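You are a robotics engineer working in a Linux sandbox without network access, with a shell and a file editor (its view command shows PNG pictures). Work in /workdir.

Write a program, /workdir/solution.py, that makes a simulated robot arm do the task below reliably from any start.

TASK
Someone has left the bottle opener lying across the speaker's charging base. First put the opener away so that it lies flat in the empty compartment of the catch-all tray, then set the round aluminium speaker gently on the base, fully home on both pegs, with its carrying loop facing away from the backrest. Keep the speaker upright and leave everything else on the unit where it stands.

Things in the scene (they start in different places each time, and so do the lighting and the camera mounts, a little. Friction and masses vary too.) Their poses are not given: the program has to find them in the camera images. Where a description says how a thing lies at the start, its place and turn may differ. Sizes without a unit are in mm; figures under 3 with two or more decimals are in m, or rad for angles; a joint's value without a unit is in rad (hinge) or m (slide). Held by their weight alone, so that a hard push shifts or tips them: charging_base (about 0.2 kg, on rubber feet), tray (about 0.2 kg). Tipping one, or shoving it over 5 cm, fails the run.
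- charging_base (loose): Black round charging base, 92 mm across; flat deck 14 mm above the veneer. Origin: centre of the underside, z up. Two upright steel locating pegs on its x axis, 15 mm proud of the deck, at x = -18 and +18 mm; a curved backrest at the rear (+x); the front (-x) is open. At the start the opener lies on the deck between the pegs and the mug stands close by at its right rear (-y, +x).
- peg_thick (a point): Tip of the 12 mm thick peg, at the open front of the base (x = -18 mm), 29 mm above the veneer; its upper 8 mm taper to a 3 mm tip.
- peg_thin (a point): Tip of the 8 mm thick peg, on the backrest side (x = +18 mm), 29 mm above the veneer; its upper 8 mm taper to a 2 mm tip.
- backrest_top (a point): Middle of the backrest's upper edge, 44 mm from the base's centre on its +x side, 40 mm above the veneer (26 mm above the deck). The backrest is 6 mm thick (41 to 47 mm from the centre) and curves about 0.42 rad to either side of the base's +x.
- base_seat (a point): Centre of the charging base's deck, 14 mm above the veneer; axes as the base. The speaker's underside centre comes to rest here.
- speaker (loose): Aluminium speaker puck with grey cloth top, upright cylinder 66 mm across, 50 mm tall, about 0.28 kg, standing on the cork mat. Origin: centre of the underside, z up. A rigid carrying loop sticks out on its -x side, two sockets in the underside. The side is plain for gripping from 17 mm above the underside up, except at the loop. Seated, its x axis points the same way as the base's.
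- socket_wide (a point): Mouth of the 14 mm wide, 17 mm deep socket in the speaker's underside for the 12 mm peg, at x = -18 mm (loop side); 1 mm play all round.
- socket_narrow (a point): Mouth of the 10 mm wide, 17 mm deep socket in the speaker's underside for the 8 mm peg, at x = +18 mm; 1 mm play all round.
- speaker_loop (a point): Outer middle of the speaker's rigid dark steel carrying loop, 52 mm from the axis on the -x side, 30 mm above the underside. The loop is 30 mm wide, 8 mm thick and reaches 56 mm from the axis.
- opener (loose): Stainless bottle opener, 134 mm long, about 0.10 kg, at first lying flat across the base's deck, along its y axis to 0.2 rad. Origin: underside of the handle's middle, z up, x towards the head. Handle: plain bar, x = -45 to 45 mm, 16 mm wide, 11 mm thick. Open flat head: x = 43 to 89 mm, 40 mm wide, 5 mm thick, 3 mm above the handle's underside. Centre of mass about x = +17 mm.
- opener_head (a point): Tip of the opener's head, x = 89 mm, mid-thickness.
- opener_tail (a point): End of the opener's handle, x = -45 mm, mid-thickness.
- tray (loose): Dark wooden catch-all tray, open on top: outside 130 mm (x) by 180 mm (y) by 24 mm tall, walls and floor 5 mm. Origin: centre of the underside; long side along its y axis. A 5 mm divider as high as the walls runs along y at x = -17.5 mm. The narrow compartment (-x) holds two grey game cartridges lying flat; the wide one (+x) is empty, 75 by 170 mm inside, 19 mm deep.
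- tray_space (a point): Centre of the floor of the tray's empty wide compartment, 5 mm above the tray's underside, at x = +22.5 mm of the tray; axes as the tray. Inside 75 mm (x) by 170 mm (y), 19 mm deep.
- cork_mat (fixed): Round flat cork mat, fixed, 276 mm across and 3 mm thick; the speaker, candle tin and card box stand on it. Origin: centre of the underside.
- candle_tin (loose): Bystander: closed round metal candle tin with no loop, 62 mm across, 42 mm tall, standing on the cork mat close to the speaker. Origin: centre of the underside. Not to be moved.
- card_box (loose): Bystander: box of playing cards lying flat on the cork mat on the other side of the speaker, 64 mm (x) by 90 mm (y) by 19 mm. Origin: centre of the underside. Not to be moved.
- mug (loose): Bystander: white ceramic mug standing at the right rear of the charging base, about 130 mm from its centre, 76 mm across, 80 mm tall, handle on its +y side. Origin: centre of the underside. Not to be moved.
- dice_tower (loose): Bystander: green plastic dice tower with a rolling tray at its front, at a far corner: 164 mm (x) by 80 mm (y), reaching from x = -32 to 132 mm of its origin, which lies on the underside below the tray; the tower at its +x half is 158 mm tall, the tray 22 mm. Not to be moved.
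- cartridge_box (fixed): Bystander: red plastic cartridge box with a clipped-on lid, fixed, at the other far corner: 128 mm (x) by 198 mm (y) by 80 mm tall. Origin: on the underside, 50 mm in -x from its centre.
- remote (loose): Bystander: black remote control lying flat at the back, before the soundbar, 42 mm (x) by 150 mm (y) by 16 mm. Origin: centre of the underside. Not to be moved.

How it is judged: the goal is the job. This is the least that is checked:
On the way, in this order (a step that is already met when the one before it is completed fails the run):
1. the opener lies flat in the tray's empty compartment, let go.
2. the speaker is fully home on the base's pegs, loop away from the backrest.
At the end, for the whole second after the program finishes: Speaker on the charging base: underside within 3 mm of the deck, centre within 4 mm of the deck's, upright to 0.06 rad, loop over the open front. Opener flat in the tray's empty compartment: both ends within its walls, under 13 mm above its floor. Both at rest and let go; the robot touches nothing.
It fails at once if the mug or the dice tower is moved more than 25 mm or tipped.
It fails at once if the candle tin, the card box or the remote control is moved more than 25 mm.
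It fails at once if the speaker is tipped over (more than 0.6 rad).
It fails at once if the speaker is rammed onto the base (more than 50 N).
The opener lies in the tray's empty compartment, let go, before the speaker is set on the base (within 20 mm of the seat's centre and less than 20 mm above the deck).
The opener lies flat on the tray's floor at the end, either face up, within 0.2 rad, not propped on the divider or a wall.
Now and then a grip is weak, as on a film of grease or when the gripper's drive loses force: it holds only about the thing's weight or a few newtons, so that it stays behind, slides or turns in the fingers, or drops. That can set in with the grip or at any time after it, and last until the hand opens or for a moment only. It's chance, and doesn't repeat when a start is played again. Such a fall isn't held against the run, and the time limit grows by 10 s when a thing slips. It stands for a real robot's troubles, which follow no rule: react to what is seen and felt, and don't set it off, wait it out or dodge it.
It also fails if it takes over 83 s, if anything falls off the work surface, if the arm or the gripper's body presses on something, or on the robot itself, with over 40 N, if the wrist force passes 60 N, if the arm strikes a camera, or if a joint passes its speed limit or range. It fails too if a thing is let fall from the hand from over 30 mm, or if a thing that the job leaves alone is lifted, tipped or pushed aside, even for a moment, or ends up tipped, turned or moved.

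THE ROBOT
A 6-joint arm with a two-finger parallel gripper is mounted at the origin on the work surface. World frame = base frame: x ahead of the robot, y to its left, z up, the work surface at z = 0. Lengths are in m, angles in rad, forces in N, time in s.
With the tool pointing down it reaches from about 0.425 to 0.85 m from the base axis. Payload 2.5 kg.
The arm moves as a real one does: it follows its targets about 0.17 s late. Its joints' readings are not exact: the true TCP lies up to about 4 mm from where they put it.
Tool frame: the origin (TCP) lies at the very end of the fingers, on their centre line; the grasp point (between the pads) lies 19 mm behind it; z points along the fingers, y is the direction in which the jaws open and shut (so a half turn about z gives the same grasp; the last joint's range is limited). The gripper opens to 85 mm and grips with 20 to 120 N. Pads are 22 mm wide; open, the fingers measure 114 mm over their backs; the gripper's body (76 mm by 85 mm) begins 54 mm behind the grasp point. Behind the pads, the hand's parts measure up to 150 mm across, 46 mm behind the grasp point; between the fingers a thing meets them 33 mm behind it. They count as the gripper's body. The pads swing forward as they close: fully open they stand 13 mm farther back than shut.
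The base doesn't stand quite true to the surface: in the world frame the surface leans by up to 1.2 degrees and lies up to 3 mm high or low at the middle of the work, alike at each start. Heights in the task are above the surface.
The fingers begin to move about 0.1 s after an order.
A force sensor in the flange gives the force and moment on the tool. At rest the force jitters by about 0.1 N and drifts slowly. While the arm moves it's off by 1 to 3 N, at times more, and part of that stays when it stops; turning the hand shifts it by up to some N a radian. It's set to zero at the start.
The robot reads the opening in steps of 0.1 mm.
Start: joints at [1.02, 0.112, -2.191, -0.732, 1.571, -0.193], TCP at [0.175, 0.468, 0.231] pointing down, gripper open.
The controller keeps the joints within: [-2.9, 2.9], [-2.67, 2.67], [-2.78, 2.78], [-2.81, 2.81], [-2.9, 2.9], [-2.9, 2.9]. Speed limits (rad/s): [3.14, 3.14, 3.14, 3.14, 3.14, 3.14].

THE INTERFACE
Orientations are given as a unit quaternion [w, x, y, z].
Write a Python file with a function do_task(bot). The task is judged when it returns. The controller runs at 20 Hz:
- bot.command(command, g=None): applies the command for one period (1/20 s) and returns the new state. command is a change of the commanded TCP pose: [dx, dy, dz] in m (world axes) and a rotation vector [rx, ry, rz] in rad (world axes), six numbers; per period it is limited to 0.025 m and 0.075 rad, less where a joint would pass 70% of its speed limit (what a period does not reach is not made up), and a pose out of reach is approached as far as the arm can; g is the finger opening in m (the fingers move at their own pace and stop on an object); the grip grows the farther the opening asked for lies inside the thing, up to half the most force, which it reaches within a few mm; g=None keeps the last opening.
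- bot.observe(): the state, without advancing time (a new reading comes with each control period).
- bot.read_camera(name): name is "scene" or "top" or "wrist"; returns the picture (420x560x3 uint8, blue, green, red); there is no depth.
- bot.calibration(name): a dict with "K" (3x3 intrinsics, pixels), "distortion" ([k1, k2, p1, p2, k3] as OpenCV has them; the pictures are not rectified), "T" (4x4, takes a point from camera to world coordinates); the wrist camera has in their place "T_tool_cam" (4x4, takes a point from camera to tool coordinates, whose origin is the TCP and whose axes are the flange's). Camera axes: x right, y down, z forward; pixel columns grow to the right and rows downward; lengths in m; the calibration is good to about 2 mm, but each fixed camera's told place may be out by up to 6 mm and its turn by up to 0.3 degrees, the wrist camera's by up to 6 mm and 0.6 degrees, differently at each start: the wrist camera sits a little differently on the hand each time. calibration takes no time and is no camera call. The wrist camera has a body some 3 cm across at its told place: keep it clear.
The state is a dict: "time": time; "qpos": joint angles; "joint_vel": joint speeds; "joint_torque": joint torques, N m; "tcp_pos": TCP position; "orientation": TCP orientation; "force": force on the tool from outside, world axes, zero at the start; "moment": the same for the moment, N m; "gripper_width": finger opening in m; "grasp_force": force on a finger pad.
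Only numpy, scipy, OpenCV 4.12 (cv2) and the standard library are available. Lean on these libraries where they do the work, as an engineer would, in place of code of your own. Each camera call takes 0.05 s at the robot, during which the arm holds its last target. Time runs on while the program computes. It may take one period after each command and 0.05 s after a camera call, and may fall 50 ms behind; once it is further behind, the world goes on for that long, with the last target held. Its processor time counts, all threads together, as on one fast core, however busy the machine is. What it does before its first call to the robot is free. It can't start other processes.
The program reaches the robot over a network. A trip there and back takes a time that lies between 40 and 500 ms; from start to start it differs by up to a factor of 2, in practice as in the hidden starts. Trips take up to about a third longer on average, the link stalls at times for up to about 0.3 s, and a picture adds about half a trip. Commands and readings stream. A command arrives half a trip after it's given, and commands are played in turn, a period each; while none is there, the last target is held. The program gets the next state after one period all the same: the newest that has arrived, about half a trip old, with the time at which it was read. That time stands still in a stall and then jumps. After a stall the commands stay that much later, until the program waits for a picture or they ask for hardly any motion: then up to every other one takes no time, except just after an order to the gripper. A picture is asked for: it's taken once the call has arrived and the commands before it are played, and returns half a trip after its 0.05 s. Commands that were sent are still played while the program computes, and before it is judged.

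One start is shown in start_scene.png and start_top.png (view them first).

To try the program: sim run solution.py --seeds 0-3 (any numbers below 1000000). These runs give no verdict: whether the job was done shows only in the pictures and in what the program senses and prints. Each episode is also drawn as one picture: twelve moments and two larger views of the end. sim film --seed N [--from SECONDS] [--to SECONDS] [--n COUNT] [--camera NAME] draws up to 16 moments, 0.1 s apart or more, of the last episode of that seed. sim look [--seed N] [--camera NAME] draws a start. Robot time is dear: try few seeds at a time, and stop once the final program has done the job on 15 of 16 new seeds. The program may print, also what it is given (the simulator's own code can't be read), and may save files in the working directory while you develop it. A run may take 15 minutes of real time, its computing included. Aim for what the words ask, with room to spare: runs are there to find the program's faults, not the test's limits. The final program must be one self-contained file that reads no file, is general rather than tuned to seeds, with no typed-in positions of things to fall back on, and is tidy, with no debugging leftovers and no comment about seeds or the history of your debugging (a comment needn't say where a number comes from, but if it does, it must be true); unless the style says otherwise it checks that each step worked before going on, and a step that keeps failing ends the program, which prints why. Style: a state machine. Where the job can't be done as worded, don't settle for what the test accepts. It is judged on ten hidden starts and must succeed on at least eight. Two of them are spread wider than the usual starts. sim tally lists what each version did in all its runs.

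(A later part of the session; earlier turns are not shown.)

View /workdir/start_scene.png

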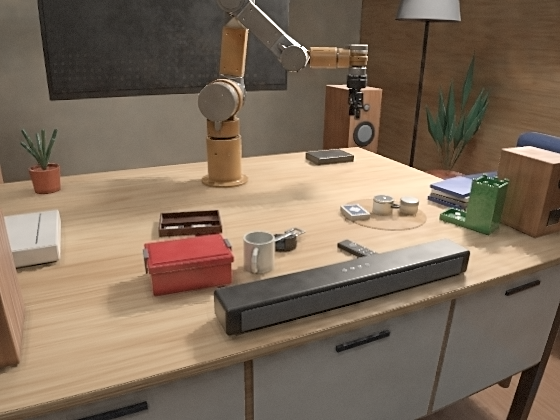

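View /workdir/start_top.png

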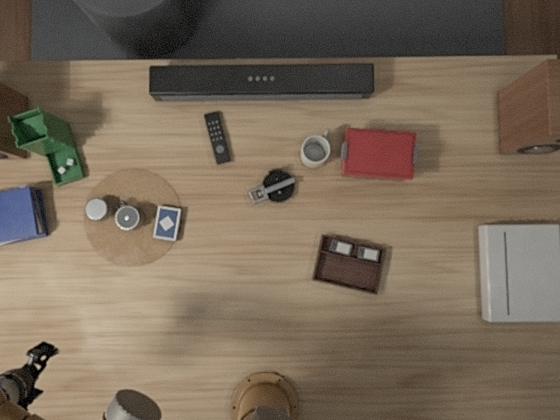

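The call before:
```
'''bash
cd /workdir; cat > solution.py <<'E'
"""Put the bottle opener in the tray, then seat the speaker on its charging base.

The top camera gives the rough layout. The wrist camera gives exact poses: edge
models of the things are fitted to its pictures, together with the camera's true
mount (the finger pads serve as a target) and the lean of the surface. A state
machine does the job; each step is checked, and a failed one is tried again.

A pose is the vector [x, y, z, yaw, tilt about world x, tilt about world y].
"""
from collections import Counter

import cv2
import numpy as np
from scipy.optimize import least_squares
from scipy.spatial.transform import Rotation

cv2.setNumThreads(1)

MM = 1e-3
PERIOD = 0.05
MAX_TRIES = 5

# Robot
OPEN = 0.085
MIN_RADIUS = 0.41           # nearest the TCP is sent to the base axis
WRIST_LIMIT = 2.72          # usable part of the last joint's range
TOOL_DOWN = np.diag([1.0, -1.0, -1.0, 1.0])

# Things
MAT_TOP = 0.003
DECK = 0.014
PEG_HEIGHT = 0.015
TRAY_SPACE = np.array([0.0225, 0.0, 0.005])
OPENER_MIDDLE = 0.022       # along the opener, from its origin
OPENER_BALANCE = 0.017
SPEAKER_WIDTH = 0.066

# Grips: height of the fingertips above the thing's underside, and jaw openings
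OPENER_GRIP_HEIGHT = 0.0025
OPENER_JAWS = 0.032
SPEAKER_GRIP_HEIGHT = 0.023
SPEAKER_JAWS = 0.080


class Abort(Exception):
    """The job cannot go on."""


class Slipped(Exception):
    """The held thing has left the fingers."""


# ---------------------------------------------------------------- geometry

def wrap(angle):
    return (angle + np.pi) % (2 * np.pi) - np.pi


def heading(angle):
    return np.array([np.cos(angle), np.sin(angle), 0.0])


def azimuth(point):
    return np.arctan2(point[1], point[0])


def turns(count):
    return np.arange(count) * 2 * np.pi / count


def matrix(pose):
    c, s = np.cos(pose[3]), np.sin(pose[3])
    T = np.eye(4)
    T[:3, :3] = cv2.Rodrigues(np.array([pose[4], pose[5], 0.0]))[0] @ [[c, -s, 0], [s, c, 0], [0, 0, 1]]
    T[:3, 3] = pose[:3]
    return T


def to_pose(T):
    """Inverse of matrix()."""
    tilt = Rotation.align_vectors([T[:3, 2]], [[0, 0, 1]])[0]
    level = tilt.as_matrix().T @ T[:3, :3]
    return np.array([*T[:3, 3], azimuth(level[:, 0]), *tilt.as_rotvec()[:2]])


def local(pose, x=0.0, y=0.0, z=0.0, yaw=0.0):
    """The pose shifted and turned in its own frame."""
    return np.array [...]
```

View /workdir/m.png

```text
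seed 0: ran (70.96 s, 1.4 s of it while the program computed)
  peaks (forces smoothed over 0.04 s; joint_speed as a share of its limit): {'wrist_N': 30.99, 'joint_speed': 0.58}
  printed:
      0.0 s  survey
      0.0 s  locate_tray
             TRAY  [ 432.7  227.6   -4.6 5704.8  -67.6   99.9] moved [-2.3  0.6 -4.6  7.2] sup 0.73 cpu 0.03
      2.3 s  locate_base
             errors [ 2.3  2.5 -1.1 -4.7 -0.6 -4.6  0.   0. ]
             BASE  [544.7 -72.8  -1.9 365.8 -28.9  25.6] moved [  0.2   2.2  -1.9 -80.2] sup 0.89 cpu 0.24
             OPENER  [ 542.7  -70.5   11.4 2011.9  -28.1   25.6] moved [-1.3  0.3 -2.6 -4.9] sup 0.95 cpu 0.24
             TRAY  [ 434.   232.2  -11.9 5691.4  -28.5   25.7] moved [-0.8  2.6 -7.3 24.1] sup 0.98 cpu 0.24
             errors [  2.    3.   -1.1  -9.3  -4.4  -4.4 -28.4  25.6]
      6.5 s  grasp_opener
     10.3 s  stow_opener
             OPENER held [-20.    0.8   1.6  -3.  -14.9   2.3] moved [-0.   0.8  4.1 -3. ] sup 0.75 cpu 0.02
     15.4 s  check_opener
             OPENER  [440.2 203.5   7.  957.4  50.9 -34.8] moved [ -0.1   1.8  13.1 -12.2] sup 0.75 cpu 0.03
     16.7 s    the opener does not lie flat in the compartment
     16.7 s  locate_opener
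             OPENER  [440.2 203.    6.5 966.   63.6 -39.9] moved [-0.1  1.3  2.6 -3.6] sup 0.63 cpu 0.03
     19.2 s  grasp_opener
     22.5 s  stow_opener
             OPENER held [-14.9   0.5  -3.    1.  -18.7  -9.7] moved [ 1.   0.5 -0.5  0.8] sup 0.71 cpu 0.04
     28.2 s  check_opener
             OPENER  [445.7 201.6   6.7 999.   51.1 -35. ] moved [ 0.9  0.2 12.9  5.2] sup 0.72 cpu 0.02
     29.5 s    the opener does not lie flat in the compartment
     29.5 s  locate_opener
             OPENER  [445.4 202.    6.3 997.7  67.1 -24.6] moved [ 3.   0.3  2.4 28.1] sup 0.66 cpu 0.03
     32.1 s  grasp_opener
     35.5 s  stow_opener
             OPENER held [-15.2   0.7  -3.5  -7.8 -22.2 -14.7] moved [ 0.8  0.7 -1.  -8.4] sup 0.74 cpu 0.02
     40.9 s  check_opener
             OPENER  [442.7 203.5   6.5 950.4  38.7 -49.7] moved [  0.3   1.8  12.7 -19.2] sup 0.76 cpu 0.02
     42.1 s    the opener does not lie flat in the compartment
     42.1 s  locate_opener
             OPENER  [444.2 202.    6.2 984.4  40.5 -66.6] moved [ 1.9  0.3  2.2 14.8] sup 0.62 cpu 0.05
     44.7 s  grasp_opener
     48.0 s  stow_opener
             OPENER held [-14.9   0.8  -2.6  -6.4 -22.4 -10.4] moved [ 1.1  0.8 -0.1 -6. ] sup 0.74 cpu 0.03
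     53.3 s  check_opener
             OPENER  [442.7 203.9   6.8 953.8  44.2 -38.4] moved [  0.4   2.2  13.  -15.9] sup 0.74 cpu 0.02
     54.5 s    the opener does not lie flat in the compartment
     54.5 s  locate_opener
             OPENER  [444.4 202.2   6.1 989.   42.8 -64. ] moved [ 2.1  0.5  2.2 19.4] sup 0.59 cpu 0.03
     57.1 s  grasp_opener
     60.3 s  stow_opener
             OPENER held [-15.    0.7  -2.5  -6.9 -29.8  -7.9] moved [ 0.9  0.7 -0.  -6.5] sup 0.72 cpu 0.04
     65.5 s  check_opener
             OPENER  [442.7 203.6   6.7 954.5  38.8 -42.7] moved [  0.3   1.9  12.9 -15.1] sup 0.74 cpu 0.02
     66.8 s    the opener does not lie flat in the compartment
     66.8 s  locate_opener
             OPENER  [444.5 202.    6.  989.7  40.6 -65.4] moved [ 2.1  0.3  2.1 20. ] sup 0.62 cpu 0.05
     69.4 s  giving up: 'grasp_opener' failed 5 times
    /workdir/d/r23375_62775.pkl delay 0.36
seed 0 drawn, picture: /workdir/pics/film_5_0.png
1 run
```

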